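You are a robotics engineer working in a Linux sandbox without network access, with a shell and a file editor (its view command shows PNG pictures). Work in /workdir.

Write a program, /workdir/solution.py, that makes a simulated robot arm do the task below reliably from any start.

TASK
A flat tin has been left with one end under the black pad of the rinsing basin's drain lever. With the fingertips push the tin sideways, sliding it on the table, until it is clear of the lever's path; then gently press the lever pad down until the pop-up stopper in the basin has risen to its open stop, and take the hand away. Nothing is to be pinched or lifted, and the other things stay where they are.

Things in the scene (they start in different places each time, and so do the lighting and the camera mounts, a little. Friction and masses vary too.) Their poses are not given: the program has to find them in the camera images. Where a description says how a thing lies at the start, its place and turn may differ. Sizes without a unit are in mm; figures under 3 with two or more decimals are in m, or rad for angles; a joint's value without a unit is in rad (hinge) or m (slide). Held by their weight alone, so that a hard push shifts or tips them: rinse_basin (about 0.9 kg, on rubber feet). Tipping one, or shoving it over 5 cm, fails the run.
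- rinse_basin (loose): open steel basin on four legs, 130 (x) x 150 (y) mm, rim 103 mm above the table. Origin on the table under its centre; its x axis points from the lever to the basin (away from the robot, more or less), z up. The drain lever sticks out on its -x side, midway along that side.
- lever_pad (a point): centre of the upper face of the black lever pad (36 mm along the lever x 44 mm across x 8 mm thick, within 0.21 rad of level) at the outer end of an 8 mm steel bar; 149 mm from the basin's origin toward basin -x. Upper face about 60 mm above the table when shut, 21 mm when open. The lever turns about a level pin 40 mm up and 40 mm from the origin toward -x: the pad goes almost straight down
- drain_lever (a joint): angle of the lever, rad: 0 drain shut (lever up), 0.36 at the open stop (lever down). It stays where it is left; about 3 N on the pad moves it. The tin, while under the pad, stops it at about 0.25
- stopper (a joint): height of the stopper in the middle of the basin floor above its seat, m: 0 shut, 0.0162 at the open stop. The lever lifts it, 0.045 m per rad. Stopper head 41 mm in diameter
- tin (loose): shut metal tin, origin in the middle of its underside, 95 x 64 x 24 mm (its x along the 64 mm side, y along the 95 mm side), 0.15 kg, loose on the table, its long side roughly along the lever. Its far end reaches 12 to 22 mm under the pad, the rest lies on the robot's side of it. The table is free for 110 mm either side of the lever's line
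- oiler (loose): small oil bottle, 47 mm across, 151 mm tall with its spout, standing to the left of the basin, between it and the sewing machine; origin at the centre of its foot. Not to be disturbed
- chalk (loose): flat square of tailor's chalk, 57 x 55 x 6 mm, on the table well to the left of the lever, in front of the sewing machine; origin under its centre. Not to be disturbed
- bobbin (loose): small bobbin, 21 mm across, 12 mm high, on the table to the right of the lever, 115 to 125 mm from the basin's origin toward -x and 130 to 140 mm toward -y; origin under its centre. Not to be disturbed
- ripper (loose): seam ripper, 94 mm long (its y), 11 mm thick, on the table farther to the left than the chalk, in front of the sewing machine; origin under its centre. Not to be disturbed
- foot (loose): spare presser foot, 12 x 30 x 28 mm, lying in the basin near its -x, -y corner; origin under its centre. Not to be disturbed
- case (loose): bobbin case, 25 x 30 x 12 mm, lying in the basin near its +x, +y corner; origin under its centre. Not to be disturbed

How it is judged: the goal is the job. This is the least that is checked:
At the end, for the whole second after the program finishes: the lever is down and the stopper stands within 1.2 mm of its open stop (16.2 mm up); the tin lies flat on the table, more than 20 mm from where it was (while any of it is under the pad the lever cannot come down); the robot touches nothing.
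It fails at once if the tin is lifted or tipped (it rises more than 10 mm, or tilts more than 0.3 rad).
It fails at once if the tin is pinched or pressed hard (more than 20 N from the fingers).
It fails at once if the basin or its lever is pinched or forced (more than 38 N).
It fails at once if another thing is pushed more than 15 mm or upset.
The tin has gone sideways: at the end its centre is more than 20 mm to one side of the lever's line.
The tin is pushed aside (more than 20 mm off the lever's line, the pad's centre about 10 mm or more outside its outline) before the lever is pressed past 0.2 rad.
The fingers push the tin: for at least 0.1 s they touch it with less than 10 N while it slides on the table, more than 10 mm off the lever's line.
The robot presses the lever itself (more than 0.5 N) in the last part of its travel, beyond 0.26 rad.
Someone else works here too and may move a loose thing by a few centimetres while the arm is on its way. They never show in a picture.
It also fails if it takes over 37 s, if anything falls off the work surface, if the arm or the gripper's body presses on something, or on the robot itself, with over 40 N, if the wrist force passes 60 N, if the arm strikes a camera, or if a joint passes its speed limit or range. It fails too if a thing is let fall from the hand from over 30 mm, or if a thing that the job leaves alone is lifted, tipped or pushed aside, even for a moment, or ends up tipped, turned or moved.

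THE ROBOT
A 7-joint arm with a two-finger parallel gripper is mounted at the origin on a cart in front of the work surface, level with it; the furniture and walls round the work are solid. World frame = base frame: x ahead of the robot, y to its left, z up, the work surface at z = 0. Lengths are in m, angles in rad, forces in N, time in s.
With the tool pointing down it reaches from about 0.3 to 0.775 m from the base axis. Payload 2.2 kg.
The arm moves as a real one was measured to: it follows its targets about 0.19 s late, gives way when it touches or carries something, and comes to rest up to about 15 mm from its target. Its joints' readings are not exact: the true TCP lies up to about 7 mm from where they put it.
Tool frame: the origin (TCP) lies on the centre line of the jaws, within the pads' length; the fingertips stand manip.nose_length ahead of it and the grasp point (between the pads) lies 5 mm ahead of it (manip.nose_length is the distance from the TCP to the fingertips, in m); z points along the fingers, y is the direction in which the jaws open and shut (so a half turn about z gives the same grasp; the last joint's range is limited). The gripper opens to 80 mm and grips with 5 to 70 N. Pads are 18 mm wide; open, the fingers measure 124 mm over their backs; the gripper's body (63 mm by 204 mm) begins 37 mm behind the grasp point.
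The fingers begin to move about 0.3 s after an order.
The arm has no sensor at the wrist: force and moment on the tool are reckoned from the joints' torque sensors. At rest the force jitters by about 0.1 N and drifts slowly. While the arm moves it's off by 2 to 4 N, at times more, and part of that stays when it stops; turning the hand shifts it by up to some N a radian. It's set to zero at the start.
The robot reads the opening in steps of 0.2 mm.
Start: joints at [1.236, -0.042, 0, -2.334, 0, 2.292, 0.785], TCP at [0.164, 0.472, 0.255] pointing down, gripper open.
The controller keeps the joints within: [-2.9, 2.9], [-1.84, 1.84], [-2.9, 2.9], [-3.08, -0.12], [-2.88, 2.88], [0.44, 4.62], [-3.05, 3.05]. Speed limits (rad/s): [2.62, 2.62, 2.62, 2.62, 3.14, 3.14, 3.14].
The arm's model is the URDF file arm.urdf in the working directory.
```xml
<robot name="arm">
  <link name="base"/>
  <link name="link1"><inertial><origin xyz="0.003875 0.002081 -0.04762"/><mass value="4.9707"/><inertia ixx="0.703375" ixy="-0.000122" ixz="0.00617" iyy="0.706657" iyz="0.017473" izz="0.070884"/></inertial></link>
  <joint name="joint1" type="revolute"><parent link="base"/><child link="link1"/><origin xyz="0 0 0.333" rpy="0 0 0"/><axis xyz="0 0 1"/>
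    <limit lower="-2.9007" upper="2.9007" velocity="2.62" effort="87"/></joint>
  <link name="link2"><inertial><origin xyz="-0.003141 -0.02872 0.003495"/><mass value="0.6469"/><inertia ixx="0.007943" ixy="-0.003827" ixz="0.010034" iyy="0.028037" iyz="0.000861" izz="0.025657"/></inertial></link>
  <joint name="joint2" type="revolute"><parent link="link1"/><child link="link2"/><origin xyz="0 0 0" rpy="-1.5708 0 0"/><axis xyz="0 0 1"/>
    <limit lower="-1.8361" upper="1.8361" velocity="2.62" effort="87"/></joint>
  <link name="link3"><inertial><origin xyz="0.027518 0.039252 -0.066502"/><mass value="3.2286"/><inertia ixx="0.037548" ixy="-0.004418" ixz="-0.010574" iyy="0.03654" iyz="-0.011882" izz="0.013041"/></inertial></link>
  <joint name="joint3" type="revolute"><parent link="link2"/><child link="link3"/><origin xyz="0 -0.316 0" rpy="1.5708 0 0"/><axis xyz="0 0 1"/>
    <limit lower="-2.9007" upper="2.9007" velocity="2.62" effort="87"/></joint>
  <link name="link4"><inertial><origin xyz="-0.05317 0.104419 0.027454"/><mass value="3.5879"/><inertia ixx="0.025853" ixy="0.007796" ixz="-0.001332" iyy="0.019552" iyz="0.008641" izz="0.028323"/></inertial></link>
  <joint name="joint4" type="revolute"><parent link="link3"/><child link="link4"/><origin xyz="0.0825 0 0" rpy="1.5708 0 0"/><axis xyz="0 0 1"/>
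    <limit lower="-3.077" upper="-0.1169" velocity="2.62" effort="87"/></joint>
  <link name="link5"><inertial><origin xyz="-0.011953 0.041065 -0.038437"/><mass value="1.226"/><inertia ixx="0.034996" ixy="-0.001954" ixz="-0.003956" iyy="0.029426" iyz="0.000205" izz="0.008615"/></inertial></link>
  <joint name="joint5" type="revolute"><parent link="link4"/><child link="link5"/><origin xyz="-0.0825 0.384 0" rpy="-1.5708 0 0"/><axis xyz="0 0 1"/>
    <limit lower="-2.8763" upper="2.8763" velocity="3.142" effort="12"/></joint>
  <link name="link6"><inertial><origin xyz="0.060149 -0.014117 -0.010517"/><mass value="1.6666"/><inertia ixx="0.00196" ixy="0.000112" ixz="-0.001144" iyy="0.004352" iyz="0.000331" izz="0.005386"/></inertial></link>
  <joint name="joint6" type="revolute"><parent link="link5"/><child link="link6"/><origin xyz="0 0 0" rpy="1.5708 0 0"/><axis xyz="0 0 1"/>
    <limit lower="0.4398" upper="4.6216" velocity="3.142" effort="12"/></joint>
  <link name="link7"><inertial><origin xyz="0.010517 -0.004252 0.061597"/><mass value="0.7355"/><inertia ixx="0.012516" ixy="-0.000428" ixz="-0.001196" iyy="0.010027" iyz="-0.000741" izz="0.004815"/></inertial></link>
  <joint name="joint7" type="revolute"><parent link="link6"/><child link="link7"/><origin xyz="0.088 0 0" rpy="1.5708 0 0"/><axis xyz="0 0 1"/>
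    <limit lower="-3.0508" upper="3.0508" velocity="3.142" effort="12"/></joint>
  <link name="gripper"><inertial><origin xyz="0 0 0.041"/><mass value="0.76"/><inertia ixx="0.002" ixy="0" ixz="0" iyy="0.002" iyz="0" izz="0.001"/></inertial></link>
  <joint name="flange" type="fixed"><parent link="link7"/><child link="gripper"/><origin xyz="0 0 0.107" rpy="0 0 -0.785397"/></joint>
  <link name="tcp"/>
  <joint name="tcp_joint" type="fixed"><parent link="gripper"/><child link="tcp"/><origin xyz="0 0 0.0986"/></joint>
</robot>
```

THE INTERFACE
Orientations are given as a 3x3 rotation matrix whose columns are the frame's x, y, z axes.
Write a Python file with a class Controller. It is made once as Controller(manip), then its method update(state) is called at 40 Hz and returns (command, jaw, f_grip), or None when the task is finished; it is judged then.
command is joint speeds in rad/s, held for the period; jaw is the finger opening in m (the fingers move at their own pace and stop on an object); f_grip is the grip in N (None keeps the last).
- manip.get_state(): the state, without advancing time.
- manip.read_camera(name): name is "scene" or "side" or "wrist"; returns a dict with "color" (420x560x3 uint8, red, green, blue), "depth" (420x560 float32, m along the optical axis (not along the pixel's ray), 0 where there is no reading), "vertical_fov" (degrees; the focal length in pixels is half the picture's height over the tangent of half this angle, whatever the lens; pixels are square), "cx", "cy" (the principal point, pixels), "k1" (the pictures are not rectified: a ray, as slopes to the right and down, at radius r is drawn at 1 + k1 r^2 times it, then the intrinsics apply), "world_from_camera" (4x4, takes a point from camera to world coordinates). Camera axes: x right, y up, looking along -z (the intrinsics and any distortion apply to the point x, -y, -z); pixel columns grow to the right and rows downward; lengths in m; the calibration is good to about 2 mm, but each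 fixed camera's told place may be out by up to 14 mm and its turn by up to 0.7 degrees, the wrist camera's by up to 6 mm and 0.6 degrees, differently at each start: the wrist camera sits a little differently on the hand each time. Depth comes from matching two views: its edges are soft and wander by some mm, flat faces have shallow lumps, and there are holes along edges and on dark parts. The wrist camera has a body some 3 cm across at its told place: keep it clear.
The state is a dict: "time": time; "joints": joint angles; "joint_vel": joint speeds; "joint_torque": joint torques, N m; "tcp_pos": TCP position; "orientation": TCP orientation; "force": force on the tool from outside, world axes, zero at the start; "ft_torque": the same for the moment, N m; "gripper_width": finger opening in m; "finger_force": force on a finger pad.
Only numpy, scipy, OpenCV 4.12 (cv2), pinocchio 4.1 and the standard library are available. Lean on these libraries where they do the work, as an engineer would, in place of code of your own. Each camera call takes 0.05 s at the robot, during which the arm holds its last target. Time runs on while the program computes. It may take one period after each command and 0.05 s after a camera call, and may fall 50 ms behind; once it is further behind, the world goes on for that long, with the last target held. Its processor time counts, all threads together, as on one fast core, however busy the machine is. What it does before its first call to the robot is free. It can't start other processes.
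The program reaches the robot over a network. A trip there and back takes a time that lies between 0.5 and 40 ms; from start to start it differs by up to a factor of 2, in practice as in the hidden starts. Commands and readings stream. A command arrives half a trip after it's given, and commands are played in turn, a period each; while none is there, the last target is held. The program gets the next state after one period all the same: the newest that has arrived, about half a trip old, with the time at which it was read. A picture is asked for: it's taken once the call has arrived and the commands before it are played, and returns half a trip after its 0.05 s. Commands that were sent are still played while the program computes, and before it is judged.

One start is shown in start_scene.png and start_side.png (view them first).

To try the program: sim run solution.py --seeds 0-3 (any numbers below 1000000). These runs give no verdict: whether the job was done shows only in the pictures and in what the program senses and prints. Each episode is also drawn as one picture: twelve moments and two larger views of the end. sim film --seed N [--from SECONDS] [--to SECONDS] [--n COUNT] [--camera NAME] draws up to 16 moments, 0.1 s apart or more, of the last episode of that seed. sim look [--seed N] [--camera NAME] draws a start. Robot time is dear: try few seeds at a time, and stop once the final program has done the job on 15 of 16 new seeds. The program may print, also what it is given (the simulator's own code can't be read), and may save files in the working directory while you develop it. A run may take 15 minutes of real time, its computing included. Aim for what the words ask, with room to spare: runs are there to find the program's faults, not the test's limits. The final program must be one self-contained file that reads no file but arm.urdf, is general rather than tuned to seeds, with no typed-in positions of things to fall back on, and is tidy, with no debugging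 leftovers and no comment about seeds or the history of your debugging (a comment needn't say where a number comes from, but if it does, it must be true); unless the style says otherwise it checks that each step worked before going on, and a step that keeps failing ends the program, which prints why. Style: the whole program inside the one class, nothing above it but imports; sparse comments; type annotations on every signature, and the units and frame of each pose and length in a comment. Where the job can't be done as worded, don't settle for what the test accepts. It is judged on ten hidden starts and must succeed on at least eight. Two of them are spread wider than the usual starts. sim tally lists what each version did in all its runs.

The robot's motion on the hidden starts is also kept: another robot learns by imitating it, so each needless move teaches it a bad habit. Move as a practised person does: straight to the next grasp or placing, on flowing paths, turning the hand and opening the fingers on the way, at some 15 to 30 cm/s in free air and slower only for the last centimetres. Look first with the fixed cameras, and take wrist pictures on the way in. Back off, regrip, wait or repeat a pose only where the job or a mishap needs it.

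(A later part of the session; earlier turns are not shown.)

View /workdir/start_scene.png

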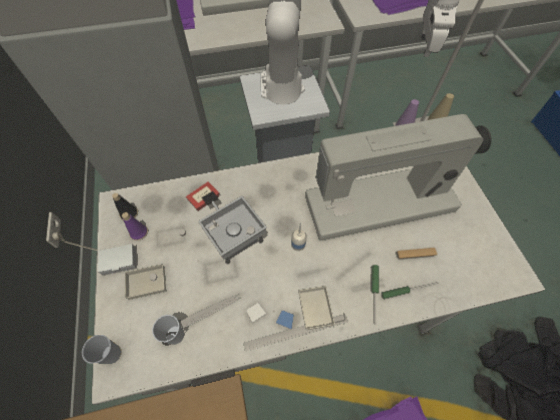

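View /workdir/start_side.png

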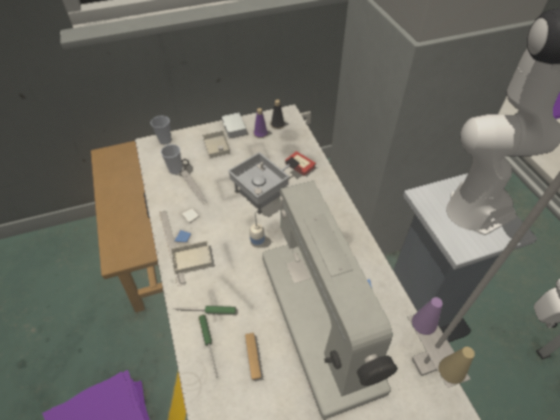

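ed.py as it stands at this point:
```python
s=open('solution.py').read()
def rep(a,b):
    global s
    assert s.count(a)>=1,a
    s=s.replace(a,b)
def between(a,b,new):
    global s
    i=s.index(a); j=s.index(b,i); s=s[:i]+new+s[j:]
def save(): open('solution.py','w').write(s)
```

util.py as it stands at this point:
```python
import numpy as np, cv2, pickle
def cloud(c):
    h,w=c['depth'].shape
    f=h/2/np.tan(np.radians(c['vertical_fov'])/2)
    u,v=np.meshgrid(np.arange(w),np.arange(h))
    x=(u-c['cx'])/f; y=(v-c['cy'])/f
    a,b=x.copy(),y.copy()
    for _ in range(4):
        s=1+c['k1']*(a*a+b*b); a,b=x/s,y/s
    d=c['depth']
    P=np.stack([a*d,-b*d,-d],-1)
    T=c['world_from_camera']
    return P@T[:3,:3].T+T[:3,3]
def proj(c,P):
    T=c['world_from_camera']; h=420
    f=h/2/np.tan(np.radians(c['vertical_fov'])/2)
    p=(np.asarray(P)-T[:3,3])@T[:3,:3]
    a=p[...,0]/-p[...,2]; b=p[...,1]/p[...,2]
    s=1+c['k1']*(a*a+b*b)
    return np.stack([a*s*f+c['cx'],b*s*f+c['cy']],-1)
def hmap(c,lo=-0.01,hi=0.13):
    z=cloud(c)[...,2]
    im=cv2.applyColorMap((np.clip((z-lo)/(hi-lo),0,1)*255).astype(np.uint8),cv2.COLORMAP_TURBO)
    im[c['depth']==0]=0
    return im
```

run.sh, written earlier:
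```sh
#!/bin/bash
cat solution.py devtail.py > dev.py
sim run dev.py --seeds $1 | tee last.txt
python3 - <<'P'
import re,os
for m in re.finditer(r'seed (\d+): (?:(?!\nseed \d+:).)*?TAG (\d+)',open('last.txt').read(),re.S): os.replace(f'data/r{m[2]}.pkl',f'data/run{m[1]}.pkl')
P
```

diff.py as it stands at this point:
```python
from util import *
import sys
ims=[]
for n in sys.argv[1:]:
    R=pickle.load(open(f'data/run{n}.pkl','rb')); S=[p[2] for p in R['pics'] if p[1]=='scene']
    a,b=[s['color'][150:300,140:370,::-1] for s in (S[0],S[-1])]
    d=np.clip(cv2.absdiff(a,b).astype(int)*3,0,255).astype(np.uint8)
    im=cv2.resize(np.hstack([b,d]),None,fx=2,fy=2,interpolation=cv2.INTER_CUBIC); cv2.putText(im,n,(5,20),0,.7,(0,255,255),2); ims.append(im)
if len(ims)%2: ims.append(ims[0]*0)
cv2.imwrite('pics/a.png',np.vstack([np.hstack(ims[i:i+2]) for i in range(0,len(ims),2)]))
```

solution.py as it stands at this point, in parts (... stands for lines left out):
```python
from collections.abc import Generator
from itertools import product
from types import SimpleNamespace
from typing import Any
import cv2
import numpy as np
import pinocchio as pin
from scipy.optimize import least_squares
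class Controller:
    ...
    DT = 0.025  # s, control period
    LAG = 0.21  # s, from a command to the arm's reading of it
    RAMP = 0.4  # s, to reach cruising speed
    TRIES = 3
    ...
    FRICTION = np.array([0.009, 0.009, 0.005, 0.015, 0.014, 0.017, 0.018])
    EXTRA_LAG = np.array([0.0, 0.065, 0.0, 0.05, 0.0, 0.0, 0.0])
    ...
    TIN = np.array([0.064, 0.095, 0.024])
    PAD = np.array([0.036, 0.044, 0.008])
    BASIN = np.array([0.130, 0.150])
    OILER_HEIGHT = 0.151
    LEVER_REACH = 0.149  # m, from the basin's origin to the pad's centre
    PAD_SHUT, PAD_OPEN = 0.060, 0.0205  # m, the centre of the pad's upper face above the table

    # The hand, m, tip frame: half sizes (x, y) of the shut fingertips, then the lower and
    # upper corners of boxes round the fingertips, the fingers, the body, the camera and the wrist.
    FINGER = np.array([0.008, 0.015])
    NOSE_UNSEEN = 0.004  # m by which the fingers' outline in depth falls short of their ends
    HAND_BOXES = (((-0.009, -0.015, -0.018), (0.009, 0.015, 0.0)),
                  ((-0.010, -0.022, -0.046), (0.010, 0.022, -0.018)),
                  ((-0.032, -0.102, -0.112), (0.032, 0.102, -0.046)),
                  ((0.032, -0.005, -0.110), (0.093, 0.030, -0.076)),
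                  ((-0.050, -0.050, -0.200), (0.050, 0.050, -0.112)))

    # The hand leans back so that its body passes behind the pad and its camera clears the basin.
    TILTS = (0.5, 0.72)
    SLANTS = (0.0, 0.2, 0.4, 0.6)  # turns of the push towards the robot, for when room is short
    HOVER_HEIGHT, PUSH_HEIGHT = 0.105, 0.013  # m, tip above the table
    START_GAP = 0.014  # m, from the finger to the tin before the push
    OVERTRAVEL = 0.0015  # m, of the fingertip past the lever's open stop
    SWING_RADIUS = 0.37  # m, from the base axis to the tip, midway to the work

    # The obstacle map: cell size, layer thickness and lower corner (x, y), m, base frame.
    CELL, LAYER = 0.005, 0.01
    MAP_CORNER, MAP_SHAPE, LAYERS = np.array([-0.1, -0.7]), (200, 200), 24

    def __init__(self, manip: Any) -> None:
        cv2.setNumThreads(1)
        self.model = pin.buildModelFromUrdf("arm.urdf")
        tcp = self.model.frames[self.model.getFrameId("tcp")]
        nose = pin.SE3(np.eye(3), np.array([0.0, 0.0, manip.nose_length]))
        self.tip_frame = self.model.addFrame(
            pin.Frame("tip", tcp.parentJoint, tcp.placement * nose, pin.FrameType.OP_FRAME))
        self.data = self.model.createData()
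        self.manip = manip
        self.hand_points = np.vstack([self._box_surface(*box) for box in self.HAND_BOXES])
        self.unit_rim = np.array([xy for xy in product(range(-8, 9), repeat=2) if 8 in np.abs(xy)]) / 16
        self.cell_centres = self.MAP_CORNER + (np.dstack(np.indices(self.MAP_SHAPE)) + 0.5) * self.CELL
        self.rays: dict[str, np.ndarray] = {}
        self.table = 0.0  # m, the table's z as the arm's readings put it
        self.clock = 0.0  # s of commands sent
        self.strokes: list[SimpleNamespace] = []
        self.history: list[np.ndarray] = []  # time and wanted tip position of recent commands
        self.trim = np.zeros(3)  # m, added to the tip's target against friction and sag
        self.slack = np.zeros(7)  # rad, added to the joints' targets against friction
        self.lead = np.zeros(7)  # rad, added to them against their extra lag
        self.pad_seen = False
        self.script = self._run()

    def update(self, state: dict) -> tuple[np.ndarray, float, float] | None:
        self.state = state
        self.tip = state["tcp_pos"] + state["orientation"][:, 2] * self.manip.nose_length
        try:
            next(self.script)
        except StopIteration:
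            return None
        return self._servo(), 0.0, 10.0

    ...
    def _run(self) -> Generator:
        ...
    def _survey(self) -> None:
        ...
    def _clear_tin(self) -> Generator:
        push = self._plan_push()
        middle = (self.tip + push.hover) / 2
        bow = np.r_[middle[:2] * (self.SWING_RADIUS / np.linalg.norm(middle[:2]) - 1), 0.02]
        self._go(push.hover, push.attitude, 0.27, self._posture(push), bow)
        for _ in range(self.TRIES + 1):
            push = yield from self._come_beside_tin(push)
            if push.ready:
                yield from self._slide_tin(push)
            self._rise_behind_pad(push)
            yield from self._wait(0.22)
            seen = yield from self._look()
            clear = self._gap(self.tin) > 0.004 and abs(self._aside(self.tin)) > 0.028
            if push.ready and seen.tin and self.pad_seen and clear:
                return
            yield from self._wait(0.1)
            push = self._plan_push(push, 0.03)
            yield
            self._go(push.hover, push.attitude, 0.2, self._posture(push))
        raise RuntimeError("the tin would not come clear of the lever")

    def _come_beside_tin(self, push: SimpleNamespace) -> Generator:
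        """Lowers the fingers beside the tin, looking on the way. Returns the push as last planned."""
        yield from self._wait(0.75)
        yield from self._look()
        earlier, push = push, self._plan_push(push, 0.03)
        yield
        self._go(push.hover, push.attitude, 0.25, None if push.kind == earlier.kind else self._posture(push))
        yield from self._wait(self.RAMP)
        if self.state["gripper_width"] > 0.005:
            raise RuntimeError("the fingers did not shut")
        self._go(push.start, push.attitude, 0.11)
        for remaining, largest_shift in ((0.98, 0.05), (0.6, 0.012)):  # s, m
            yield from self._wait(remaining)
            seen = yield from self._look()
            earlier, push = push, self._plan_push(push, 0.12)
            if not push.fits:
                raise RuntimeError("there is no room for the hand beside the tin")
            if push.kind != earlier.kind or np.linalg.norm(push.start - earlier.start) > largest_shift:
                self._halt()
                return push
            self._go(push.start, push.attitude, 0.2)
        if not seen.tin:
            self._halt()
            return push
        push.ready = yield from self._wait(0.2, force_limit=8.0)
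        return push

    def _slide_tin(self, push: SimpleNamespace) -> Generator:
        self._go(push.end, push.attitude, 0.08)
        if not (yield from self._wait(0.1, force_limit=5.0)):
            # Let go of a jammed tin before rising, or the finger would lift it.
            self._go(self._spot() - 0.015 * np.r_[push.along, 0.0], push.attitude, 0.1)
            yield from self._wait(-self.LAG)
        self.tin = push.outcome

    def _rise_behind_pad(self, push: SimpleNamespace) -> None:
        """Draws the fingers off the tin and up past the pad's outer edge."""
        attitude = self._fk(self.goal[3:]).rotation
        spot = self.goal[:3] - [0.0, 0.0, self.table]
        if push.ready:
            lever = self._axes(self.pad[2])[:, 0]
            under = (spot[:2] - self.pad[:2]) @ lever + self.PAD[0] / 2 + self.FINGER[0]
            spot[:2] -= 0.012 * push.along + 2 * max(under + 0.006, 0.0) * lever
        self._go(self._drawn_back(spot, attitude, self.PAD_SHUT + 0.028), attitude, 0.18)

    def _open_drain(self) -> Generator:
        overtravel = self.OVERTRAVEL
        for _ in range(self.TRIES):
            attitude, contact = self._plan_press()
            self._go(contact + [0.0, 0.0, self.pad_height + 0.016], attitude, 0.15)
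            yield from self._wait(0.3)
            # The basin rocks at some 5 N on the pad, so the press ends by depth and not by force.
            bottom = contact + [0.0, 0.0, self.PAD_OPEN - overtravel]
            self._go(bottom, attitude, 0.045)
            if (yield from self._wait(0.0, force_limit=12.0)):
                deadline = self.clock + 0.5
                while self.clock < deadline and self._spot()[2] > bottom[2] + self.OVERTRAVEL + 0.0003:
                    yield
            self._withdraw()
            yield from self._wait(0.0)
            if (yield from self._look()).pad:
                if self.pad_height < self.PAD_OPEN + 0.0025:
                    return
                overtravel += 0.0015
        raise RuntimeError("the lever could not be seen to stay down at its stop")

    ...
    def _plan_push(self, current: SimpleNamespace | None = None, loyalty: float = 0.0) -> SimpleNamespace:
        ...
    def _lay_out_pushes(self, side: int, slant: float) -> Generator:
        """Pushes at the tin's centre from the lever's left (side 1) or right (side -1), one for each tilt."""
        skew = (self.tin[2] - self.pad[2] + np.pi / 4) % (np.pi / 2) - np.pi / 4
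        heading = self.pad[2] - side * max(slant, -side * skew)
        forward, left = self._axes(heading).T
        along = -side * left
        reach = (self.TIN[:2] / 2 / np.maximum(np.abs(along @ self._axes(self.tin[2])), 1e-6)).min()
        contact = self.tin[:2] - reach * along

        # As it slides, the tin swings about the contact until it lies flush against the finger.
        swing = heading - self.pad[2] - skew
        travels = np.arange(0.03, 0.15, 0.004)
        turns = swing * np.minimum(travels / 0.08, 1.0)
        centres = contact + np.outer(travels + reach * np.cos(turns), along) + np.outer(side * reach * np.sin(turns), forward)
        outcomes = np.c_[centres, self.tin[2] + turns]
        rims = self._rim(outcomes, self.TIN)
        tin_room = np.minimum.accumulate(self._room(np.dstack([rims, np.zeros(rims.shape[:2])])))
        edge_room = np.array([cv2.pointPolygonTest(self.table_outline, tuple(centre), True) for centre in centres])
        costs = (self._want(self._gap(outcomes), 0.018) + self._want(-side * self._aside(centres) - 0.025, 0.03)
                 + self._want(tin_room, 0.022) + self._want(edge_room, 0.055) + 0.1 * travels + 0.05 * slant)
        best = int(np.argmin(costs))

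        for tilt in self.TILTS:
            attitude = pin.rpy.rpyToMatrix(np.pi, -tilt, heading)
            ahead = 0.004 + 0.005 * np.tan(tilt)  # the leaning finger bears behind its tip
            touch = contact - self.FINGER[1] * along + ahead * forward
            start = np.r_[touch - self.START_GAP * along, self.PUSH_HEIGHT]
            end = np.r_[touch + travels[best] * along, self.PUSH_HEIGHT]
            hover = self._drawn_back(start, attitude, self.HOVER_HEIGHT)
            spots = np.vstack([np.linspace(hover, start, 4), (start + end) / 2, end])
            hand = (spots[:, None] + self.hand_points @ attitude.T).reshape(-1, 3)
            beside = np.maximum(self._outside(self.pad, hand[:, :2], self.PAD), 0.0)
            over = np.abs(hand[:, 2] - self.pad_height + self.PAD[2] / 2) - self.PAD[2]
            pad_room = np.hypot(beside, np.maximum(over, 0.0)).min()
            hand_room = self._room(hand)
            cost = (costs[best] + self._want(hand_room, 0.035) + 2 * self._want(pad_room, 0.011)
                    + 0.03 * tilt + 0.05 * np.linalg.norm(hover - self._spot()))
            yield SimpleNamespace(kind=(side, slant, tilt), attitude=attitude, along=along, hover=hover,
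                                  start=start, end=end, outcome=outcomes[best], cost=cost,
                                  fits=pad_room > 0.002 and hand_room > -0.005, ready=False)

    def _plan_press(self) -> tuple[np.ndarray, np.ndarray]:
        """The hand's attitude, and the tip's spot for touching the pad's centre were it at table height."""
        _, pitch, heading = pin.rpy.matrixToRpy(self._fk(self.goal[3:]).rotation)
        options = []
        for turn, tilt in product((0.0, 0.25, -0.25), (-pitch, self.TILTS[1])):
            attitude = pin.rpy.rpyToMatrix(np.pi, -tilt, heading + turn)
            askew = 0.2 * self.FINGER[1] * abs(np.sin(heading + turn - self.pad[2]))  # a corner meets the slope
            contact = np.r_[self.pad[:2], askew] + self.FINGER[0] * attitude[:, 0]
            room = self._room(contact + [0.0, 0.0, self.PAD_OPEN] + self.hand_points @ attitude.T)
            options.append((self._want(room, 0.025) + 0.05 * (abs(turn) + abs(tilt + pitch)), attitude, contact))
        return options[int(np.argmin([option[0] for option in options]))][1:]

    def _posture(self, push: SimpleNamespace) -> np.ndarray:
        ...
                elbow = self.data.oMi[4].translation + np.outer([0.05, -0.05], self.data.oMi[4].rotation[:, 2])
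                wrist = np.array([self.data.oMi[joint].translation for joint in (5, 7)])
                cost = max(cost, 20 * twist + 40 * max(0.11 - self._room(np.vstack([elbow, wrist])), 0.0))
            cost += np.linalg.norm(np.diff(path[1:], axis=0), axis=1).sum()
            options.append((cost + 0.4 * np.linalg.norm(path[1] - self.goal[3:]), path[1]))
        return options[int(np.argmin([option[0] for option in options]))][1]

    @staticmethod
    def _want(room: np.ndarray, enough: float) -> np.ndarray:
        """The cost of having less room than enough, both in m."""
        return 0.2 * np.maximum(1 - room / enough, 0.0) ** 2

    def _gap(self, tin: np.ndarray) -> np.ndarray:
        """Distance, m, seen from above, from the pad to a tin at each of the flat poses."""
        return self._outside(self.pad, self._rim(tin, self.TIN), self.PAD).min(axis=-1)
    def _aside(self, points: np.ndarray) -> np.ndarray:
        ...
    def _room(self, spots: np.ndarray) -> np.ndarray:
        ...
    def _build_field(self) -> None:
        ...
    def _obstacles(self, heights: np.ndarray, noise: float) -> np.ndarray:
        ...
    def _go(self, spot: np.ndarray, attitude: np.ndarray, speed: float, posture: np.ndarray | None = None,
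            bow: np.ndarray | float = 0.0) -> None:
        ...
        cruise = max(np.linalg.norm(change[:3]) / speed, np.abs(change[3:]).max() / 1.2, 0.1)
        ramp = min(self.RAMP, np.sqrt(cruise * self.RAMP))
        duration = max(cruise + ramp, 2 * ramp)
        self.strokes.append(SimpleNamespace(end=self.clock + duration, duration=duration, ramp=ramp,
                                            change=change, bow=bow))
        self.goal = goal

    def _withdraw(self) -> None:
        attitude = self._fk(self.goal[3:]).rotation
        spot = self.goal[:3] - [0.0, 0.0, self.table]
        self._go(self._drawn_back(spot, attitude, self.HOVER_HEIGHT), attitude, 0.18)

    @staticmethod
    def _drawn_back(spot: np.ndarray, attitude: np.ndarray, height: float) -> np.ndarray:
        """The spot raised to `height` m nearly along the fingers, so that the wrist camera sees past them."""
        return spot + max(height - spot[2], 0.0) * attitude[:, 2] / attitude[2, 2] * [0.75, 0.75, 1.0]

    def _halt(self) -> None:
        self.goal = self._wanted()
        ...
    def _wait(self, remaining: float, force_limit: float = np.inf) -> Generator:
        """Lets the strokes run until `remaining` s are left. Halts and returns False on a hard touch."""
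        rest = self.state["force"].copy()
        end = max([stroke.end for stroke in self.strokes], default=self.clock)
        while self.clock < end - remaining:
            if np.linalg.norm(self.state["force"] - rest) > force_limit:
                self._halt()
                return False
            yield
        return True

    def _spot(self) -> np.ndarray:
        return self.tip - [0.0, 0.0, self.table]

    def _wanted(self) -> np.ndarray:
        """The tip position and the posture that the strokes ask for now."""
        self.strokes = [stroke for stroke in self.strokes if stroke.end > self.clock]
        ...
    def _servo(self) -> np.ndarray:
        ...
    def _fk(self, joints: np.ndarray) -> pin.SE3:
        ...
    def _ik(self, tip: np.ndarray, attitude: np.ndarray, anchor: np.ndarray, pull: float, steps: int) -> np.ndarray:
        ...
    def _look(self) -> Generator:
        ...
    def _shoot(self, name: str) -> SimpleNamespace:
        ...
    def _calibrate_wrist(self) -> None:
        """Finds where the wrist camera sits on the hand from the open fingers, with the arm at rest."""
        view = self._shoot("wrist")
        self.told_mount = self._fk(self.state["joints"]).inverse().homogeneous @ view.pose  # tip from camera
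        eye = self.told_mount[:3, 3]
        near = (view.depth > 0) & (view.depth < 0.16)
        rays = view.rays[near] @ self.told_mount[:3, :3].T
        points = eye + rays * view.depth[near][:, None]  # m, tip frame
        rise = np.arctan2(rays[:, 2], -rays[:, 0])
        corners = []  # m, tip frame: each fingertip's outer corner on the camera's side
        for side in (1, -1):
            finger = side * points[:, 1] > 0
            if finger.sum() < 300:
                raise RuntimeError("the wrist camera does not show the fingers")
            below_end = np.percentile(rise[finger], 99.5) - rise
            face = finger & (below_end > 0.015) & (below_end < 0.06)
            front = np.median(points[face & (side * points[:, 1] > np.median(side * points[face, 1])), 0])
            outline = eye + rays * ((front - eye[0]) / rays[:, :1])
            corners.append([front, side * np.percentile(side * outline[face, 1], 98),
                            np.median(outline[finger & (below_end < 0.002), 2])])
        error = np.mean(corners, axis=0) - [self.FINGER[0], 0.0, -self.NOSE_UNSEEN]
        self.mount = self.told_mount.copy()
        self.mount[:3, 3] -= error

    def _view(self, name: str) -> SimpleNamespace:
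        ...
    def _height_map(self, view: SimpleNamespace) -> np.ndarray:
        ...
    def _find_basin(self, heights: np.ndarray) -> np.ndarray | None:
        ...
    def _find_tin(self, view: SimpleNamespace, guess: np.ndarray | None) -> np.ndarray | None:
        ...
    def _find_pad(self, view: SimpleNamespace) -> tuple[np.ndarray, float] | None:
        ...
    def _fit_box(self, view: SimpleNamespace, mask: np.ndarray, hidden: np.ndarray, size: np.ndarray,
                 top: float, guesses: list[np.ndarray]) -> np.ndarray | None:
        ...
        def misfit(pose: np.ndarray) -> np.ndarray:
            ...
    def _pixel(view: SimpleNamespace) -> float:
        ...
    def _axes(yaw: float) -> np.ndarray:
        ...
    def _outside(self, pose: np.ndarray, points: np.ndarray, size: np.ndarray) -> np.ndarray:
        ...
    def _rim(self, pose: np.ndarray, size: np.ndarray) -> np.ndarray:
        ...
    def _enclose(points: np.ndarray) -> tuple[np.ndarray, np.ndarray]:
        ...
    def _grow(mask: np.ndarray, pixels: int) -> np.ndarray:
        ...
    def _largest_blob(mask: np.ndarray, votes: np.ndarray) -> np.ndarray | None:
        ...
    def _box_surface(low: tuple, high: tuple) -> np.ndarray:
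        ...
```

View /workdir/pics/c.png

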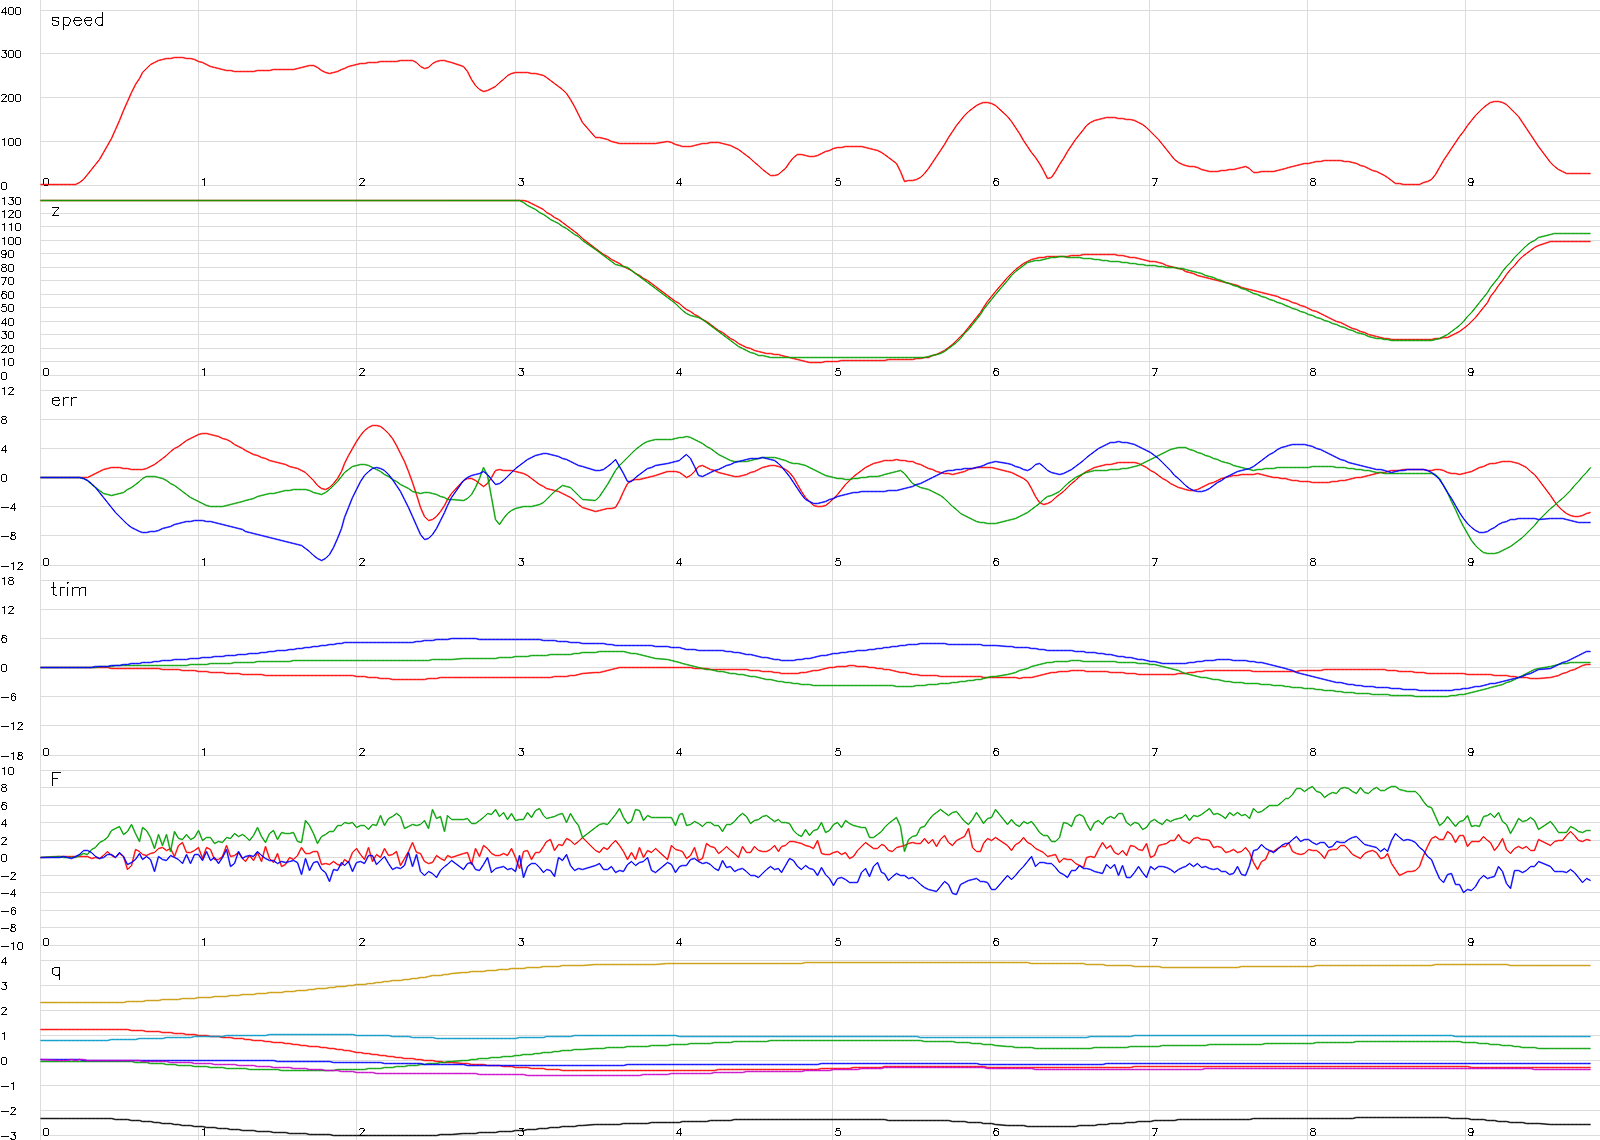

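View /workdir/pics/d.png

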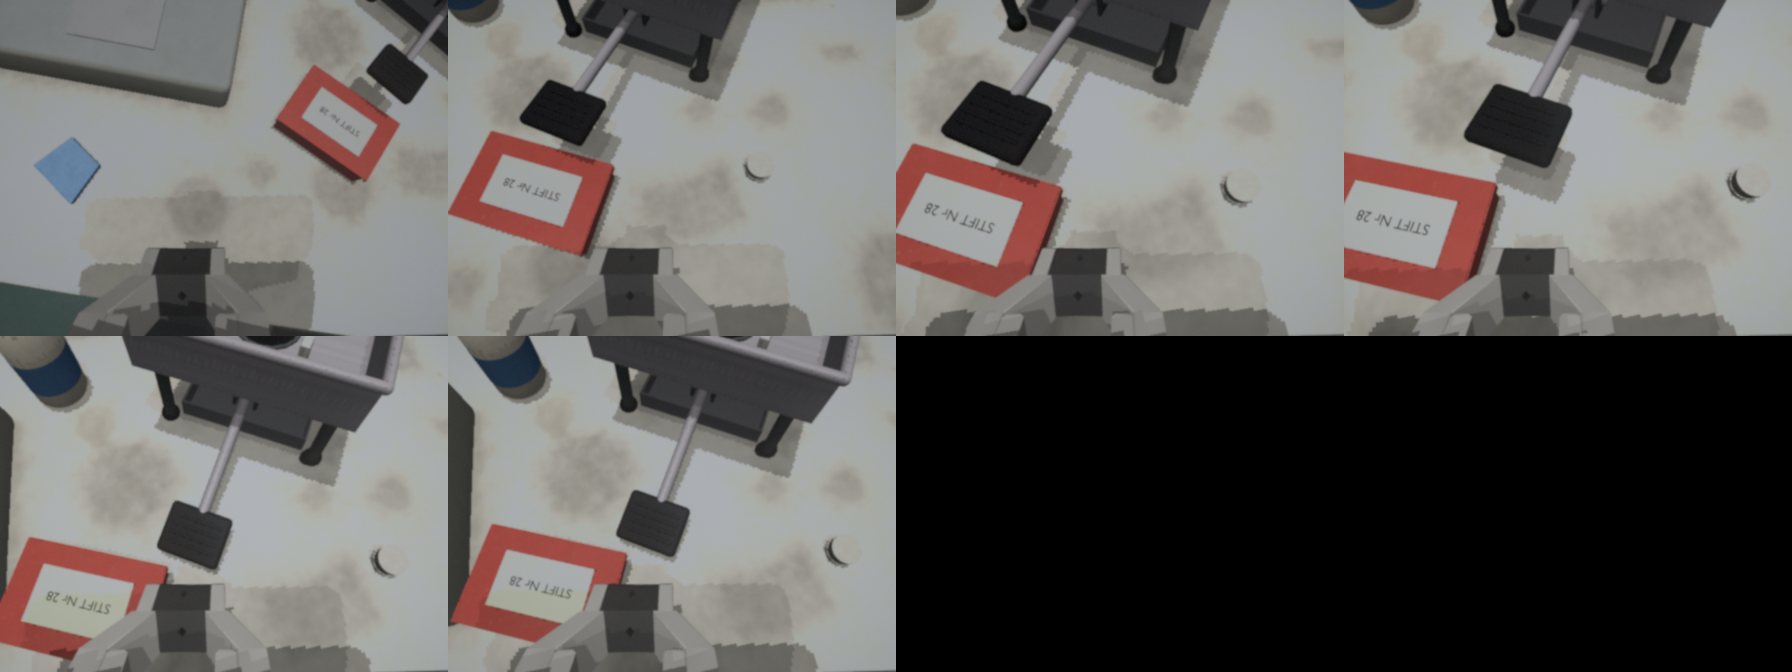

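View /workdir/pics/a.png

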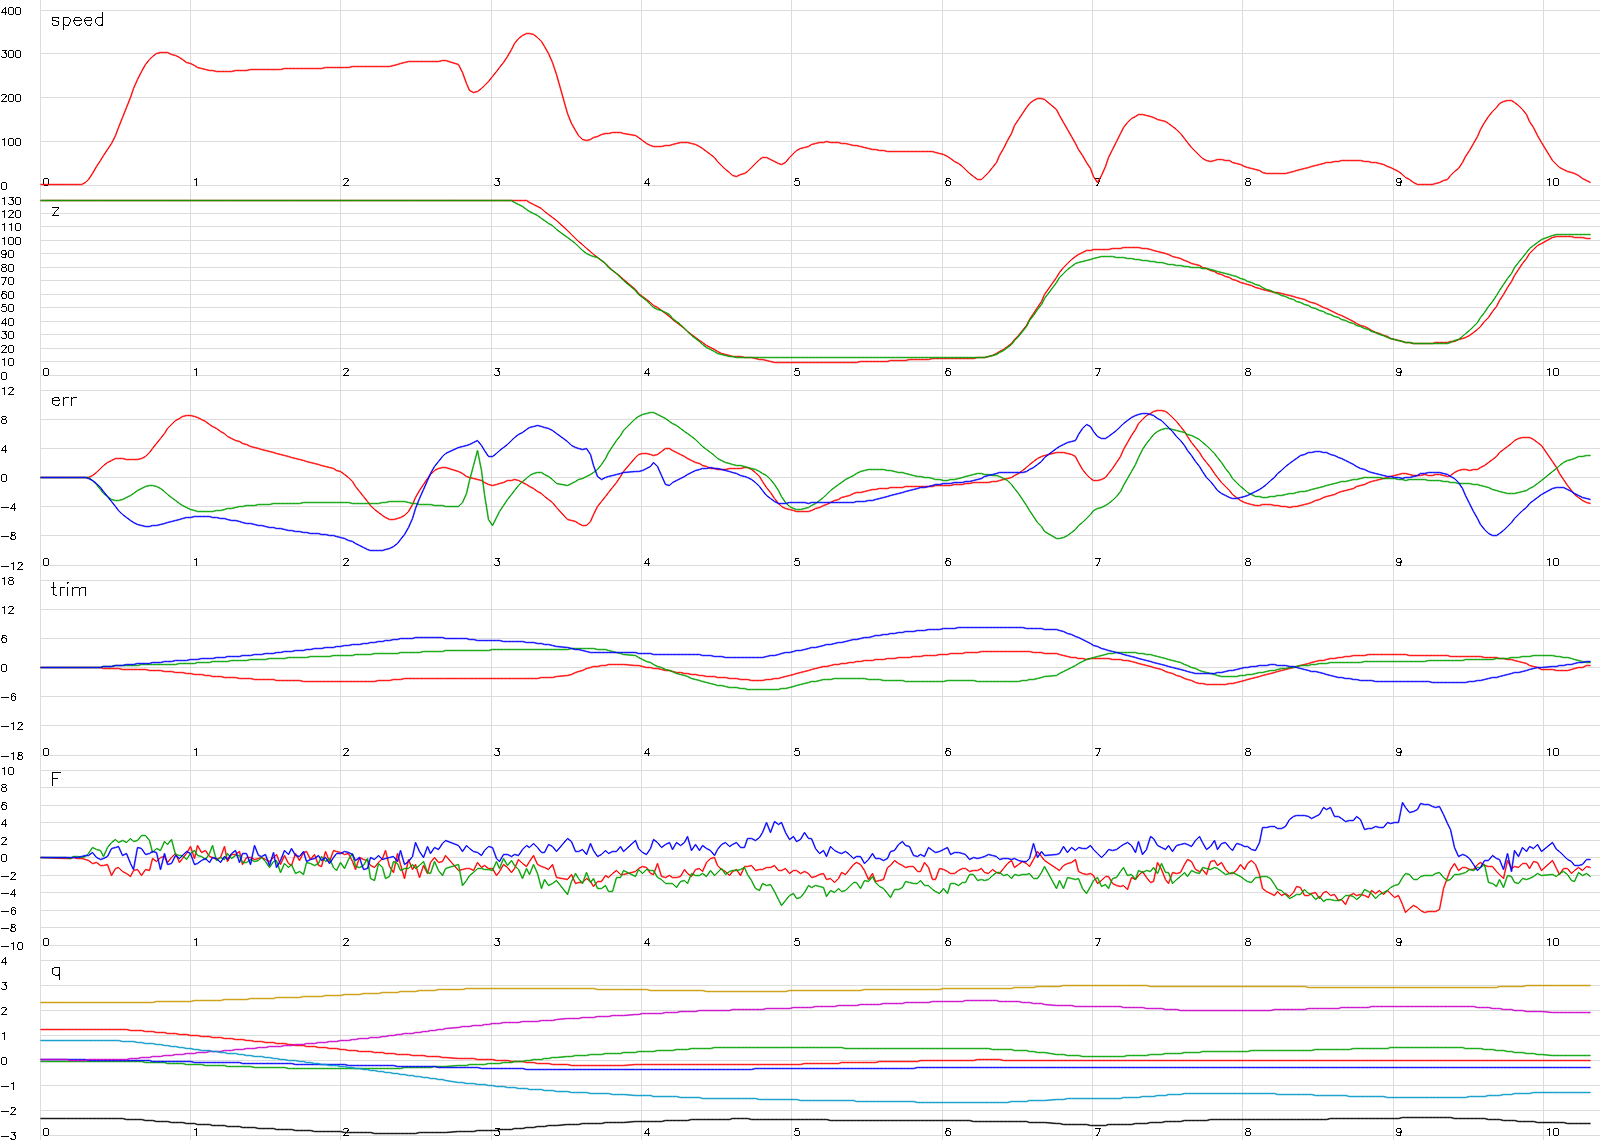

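```bash
cd /workdir; python3 - <<'E'
from ed import *
rep("0.105, 0.013","0.105, 0.015")
rep("START_GAP = 0.014","START_GAP = 0.015")
rep("SWING_RADIUS = 0.37 ","SWING_RADIUS = 0.38 ")
rep("push.attitude, 0.27,","push.attitude, 0.26,")
rep("    NOSE_UNSEEN","    FINGER_BACK, TAPER = 0.018, 0.155  # m from the tip to where the tin is touched; slope of the finger there\n    NOSE_UNSEEN")
rep("""            attitude = pin.rpy.rpyToMatrix(np.pi, -tilt, heading)
            ahead = 0.004 + 0.005 * np.tan(tilt)  # the leaning finger bears behind its tip
            touch = contact - self.FINGER[1] * along + ahead * forward
""","""            # The leaning finger bears behind its tip, and its taper skews the line of contact.
            attitude = pin.rpy.rpyToMatrix(np.pi, -tilt, heading - side * self.TAPER * np.tan(tilt))
            touch = contact - self.FINGER_BACK * along + (0.002 + 0.009 * np.tan(tilt)) * forward
""")
between("            if push.ready:\n                yield from self._slide_tin","            push = self._plan_push(push, 0.03)\n            yield\n",'''            if push.ready:
                yield from self._slide_tin(push)
            yield from self._rise_behind_pad(push)
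            if push.ready:
                self._go_over_pad()
                yield from self._wait(0.55)
                seen = yield from self._look()
                if seen.tin and self.pad_seen and self._gap(self.tin) > 0.004 and abs(self._aside(self.tin)) > 0.028:
                    return
            yield from self._wait(0.2)
''')
rep("        self._go(push.start, push.attitude, 0.11)\n        for remaining, largest_shift in ((0.98, 0.05), (0.6, 0.012)):","        self._go(push.start, push.attitude, 0.15)\n        for remaining, largest_shift in ((0.87, 0.04), (0.53, 0.012)):")
rep("push.ready = yield from self._wait(0.2, force_limit=8.0)","push.ready = yield from self._wait(0.27, force_limit=8.0)")
between("    def _rise_behind_pad","            yield from self._wait(0.3)\n            # The basin",'''    def _rise_behind_pad(self, push: SimpleNamespace) -> Generator:
        """Draws the fingers off the tin and up past the pad's outer edge."""
        spot, attitude = self._aim()
        if push.ready:
            lever = self._axes(self.pad[2])[:, 0]
            under = (spot[:2] - self.pad[:2]) @ lever + self.PAD[0] / 2 + self.FINGER[0]
            spot[:2] -= 0.009 * push.along + 2 * max(under + 0.006, 0.0) * lever
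            self._go(spot, attitude, 0.15)
        self._go(self._drawn_back(spot, attitude, self.PAD_SHUT + 0.028), attitude, 0.18)
        yield from self._wait(0.35)

    def _go_over_pad(self) -> tuple[np.ndarray, np.ndarray]:
        attitude, contact = self._plan_press()
        self._go(contact + [0.0, 0.0, self.pad_height + 0.016], attitude, 0.15)
        return attitude, contact

    def _open_drain(self) -> Generator:
        overtravel = self.OVERTRAVEL
        for _ in range(self.TRIES):
            attitude, contact = self._go_over_pad()
''')
between("    def _withdraw(","    @staticmethod\n    def _drawn_back",'''    def _withdraw(self) -> None:
        spot, attitude = self._aim()
        self._go(self._drawn_back(spot, attitude, self.HOVER_HEIGHT), attitude, 0.18)

''')
rep("    def _spot(self)",'''    def _aim(self) -> tuple[np.ndarray, np.ndarray]:
        """The spot and the attitude at which the strokes end."""
        return self.goal[:3] - [0.0, 0.0, self.table], self._fk(self.goal[3:]).rotation

    def _spot(self)''')
rep("pin.rpy.matrixToRpy(self._fk(self.goal[3:]).rotation)","pin.rpy.matrixToRpy(self._aim()[1])")
rep('''        rest = self.state["force"].copy()
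''','''        rest = self.force.copy()
''')
rep('np.linalg.norm(self.state["force"] - rest)','np.linalg.norm(self.force - rest)')
rep("        try:\n            next(self.script)",'        self.force += 0.4 * (state["force"] - self.force)\n        try:\n            next(self.script)')
rep("        self.pad_seen = False\n","        self.force = np.zeros(3)  # N, on the tool, smoothed\n        self.pad_seen = False  # by the wrist camera\n")
save()
E
cat > clr.py <<'E'
from util import *
import solution,sys,pinocchio as pin
from scipy.spatial import cKDTree
class M: nose_length=.0136
c=solution.Controller(M()); d=pickle.load(open('data/s0.pkl','rb')); P=[]
for n in('scene','side'):
    p=cloud(d[n]); g=cv2.morphologyEx(d[n]['depth'],cv2.MORPH_GRADIENT,np.ones((3,3),np.uint8)); P.append(p[(d[n]['depth']>0)&(g<.05)])
P=np.vstack(P)
G={'pole':np.vstack([P[(P[:,0]>.34)&(P[:,0]<.46)&(P[:,1]>.28)&(P[:,2]>.03)&(P[:,2]<.7)],[[.39,.39,z] for z in np.arange(0,.8,.01)]]),'machine':P[(P[:,0]>.47)&(P[:,1]>-.06)&(P[:,2]>.04)],'pillar':P[(P[:,0]<.15)&(P[:,1]<-.3)&(P[:,2]>.1)]}
G['pillar']=np.vstack([G['pillar'],[[.105,-.355,z] for z in np.arange(0,.9,.01)]])
T={k:cKDTree(v) for k,v in G.items()}
for n in sys.argv[1:]:
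    L=pickle.load(open(f'data/run{n}.pkl','rb'))['log']; H=[];A=[];S=[]
    for l in L[::2]:
        m=c._fk(l['joints']); H.append(m.translation+c.hand_points@m.rotation.T); o=c.data.oMi
        A+=[o[4].translation+s*o[4].rotation[:,2] for s in(-.05,.05)]+[o[5].translation.copy(),o[7].translation.copy()]
    q=np.array([l['joints'] for l in L]); F=np.array([l['force'] for l in L]); t=np.array([l['time'] for l in L]); tip=np.array([l['tip'] for l in L])
    sp=np.linalg.norm(np.gradient(tip,t,axis=0),axis=1)
    print(n,'hand',{k:int(t_.query(np.vstack(H))[0].min()*1e3) for k,t_ in T.items()},'joint centres',{k:int(t_.query(A)[0].min()*1e3) for k,t_ in T.items()},'q4min %.2f'%q[:,3].min(),'zmin %.1f'%(min(l['tip'][2]-l['table'] for l in L)*1e3),'vmax %.2f path %.2f qpath %.1f'%(sp.max(),np.linalg.norm(np.diff(tip,axis=0),axis=1).sum(),np.abs(np.diff(q,axis=0)).sum()))
E
python3 clr.py 0 1 2 3 4 7 11 12 22; ./run.sh 4-5 | grep -v "step "; ./run.sh 24| grep -v "step "; python3 an.py 5
```

View /workdir/pics/a.png

```text
0 hand {'pole': 34, 'machine': 100, 'pillar': 219} joint centres {'pole': 124, 'machine': 214, 'pillar': 241} q4min -2.85 zmin 10.6 vmax 0.33 path 1.31 qpath 11.7
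1 hand {'pole': 68, 'machine': 60, 'pillar': 190} joint centres {'pole': 186, 'machine': 249, 'pillar': 158} q4min -3.02 zmin 12.6 vmax 0.30 path 1.27 qpath 12.5
2 hand {'pole': 53, 'machine': 59, 'pillar': 245} joint centres {'pole': 149, 'machine': 185, 'pillar': 115} q4min -2.83 zmin 11.1 vmax 0.34 path 1.36 qpath 13.2
3 hand {'pole': 42, 'machine': 94, 'pillar': 247} joint centres {'pole': 135, 'machine': 200, 'pillar': 255} q4min -2.86 zmin 13.0 vmax 0.31 path 1.29 qpath 12.0
4 hand {'pole': 63, 'machine': 22, 'pillar': 217} joint centres {'pole': 178, 'machine': 190, 'pillar': 213} q4min -3.01 zmin 9.5 vmax 0.29 path 1.28 qpath 10.8
7 hand {'pole': 27, 'machine': 94, 'pillar': 115} joint centres {'pole': 119, 'machine': 196, 'pillar': 169} q4min -2.93 zmin 9.4 vmax 0.35 path 1.36 qpath 13.9
11 hand {'pole': 44, 'machine': 112, 'pillar': 97} joint centres {'pole': 145, 'machine': 235, 'pillar': 100} q4min -2.93 zmin 9.4 vmax 0.31 path 1.45 qpath 12.9
12 hand {'pole': 50, 'machine': 52, 'pillar': 201} joint centres {'pole': 154, 'machine': 216, 'pillar': 168} q4min -2.93 zmin 9.8 vmax 0.31 path 1.31 qpath 10.3
22 hand {'pole': 36, 'machine': 81, 'pillar': 207} joint centres {'pole': 124, 'machine': 179, 'pillar': 204} q4min -2.75 zmin 12.4 vmax 0.29 path 1.35 qpath 11.3
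seed 4: ran (10.81 s)
  peaks (forces smoothed over 0.04 s; joint_speed as a share of its limit): {'wrist_N': 4.95, 'joint_speed': 0.38}
  printed:
    Done: the tin is aside and the lever is down.
    TAG 16686544 cal [ 1.4 -0.4  4.9]
    0.00 scene pad [ 557.  -186.5  -31.1] tin [ 516.7 -153.2  -25.4]
    0.00 plan (-1, 0.4, 0.72) cost 0.221 [ 514.7 -236.5   15. ] [ 522.2 -184.    15. ] exp [ 514.9 -115.1  -17.2]
    2.85 look 1 1 at [426.1 -80.2 147.9] table 0.5 pad [ 561.1 -177.9  -35.9] h 57.2 tin [ 524.9 -148.3  -24.3] gap -7.5 aside 2.7
    2.85 plan (-1, 0.6, 0.72) cost 0.244 [ 532.6 -233.1   15. ] [ 534.2 -172.1   15. ] exp [ 514.4 -103.4  -11.2]
    3.51 look 1 1 at [ 470.5 -232.9  109.2] table 0.4 pad [ 558.7 -179.1  -33.6] h 57.2 tin [ 520.9 -146.1  -24.4] gap -4.4 aside 6.5
    3.91 look 1 1 at [ 498.1 -228.8   65. ] table 0.7 pad [ 557.8 -179.6  -32.2] h 57.2 tin [ 520.5 -145.7  -24.5] gap -4.1 aside 8.7
    4.11 slide (-1, 0.6, 0.72) cost 0.197 from [ 520.5 -145.7  -24.5] exp [ 504.8 -102.2   -9.2] gap 20.0
    6.28 look 1 1 at [ 497.8 -187.4   85.9] table 0.8 pad [ 558.9 -179.3  -32.5] h 57.2 tin [512.2 -97.9 -15.2] gap 20.5 aside 43.6
    8.13 withdraw from [ 565.1 -181.6   27.3] F [-0.8  3.4  0.3] trim [ 0.5 -0.9 -4.2]
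    9.18 look 1 1 at [ 509.8 -178.    98.6] table 1.2 pad [ 562.7 -180.5  -30.5] h 21.7 tin [513.3 -99.9 -14.8] gap 21.8 aside 44.2
seed 5: ran (11.18 s)
  peaks (forces smoothed over 0.04 s; joint_speed as a share of its limit): {'wrist_N': 8.31, 'joint_speed': 0.35}
  printed:
    Done: the tin is aside and the lever is down.
    TAG 16687767 cal [4.7 1.1 2.5]
    0.00 scene pad [ 517.7 -333.5   -3.7] tin [ 468.7 -329.   -12.8]
    0.00 plan (1, 0.0, 0.5) cost 0.063 [ 493.3 -252.1   15. ] [ 470.9 -350.6   15. ] exp [ 449.6 -412.9  -12.8]
    2.88 look 0 0 at [428.8 -80.9 146.6] table 1.3 pad [ 517.7 -333.5   -3.7] h 60.0 tin [ 468.7 -329.   -12.8] gap -3.2 aside 1.3
    3.48 look 1 1 at [ 452.4 -224.3  110.5] table 1.4 pad [ 514.4 -324.9   -4.5] h 60.7 tin [ 464.  -324.3  -13.5] gap -3.1 aside -3.3
    3.86 look 1 1 at [ 466.5 -240.4   71.8] table 1.6 pad [ 513.7 -324.6   -1.6] h 60.8 tin [ 464.3 -323.5  -13.2] gap -4.8 aside -0.3
    4.08 slide (1, 0.0, 0.5) cost 0.025 from [ 464.3 -323.5  -13.2] exp [ 444.7 -407.3  -13.2] gap 20.1
    6.66 look 1 1 at [ 461.1 -329.9   91.4] table 1.5 pad [ 512.6 -326.    -6.6] h 60.9 tin [ 441.8 -404.1  -13.9] gap 19.1 aside -85.7
    8.56 withdraw from [ 519.2 -330.2   25. ] F [-3.7 -0.9  6.7] trim [ 2.9  2.3 -5.1]
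    9.56 look 1 1 at [ 488.3 -316.   100.2] table 1.8 pad [ 514.6 -326.    -5.3] h 21.7 tin [ 440.8 -405.2  -13.5] gap 20.1 aside -85.7
seed 4 drawn, picture: /workdir/pics/film_23_4.png
seed 5 drawn, picture: /workdir/pics/film_23_5.png
2 run
seed 24: ran (11.39 s)
  peaks (forces smoothed over 0.04 s; joint_speed as a share of its limit): {'wrist_N': 8.06, 'joint_speed': 0.24}
  printed:
    Done: the tin is aside and the lever is down.
    TAG 16706719 cal [ 4.9 -4.6  1.7]
    0.00 scene pad [ 437.  -406.4   10. ] tin [ 382.6 -396.6   12.6]
    0.00 plan (1, 0.0, 0.5) cost 0.067 [ 375.4 -316.1   15. ] [ 396.4 -435.2   15. ] exp [ 398.8 -501.3   10. ]
    3.03 look 0 0 at [ 374.6 -149.7  148.2] table 0.0 pad [ 437.  -406.4   10. ] h 60.0 tin [ 382.6 -396.6   12.6] gap -0.0 aside 19.1
    3.63 look 1 1 at [ 341.  -297.2  113.9] table 0.3 pad [ 438.5 -408.9    9.5] h 57.2 tin [ 389.7 -408.2   11.7] gap -2.9 aside 8.7
    4.01 look 1 1 at [ 355.  -317.4   73.7] table 0.6 pad [ 436.1 -407.    10.7] h 57.3 tin [ 388.7 -406.3   11.9] gap -4.0 aside 9.5
    4.23 slide (1, 0.0, 0.5) cost 0.027 from [ 388.7 -406.3   11.9] exp [ 405.9 -502.7   10.7] gap 19.0
    6.93 look 1 1 at [ 387.  -427.1   87.1] table 0.9 pad [ 434.1 -408.9    6.1] h 57.4 tin [ 403.8 -498.1   11.3] gap 13.2 aside -85.4
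    8.76 withdraw from [ 438.7 -410.4   23.7] F [-4.8  1.2  4.8] trim [ 7.7  1.5 -2.4]
    9.77 look 1 1 at [ 409.2 -412.2  102.5] table 1.1 pad [ 438.6 -410.3    8.4] h 21.7 tin [ 403.9 -499.1   11.2] gap 11.8 aside -82.8
seed 24 drawn, picture: /workdir/pics/film_24_24.png
1 run
```

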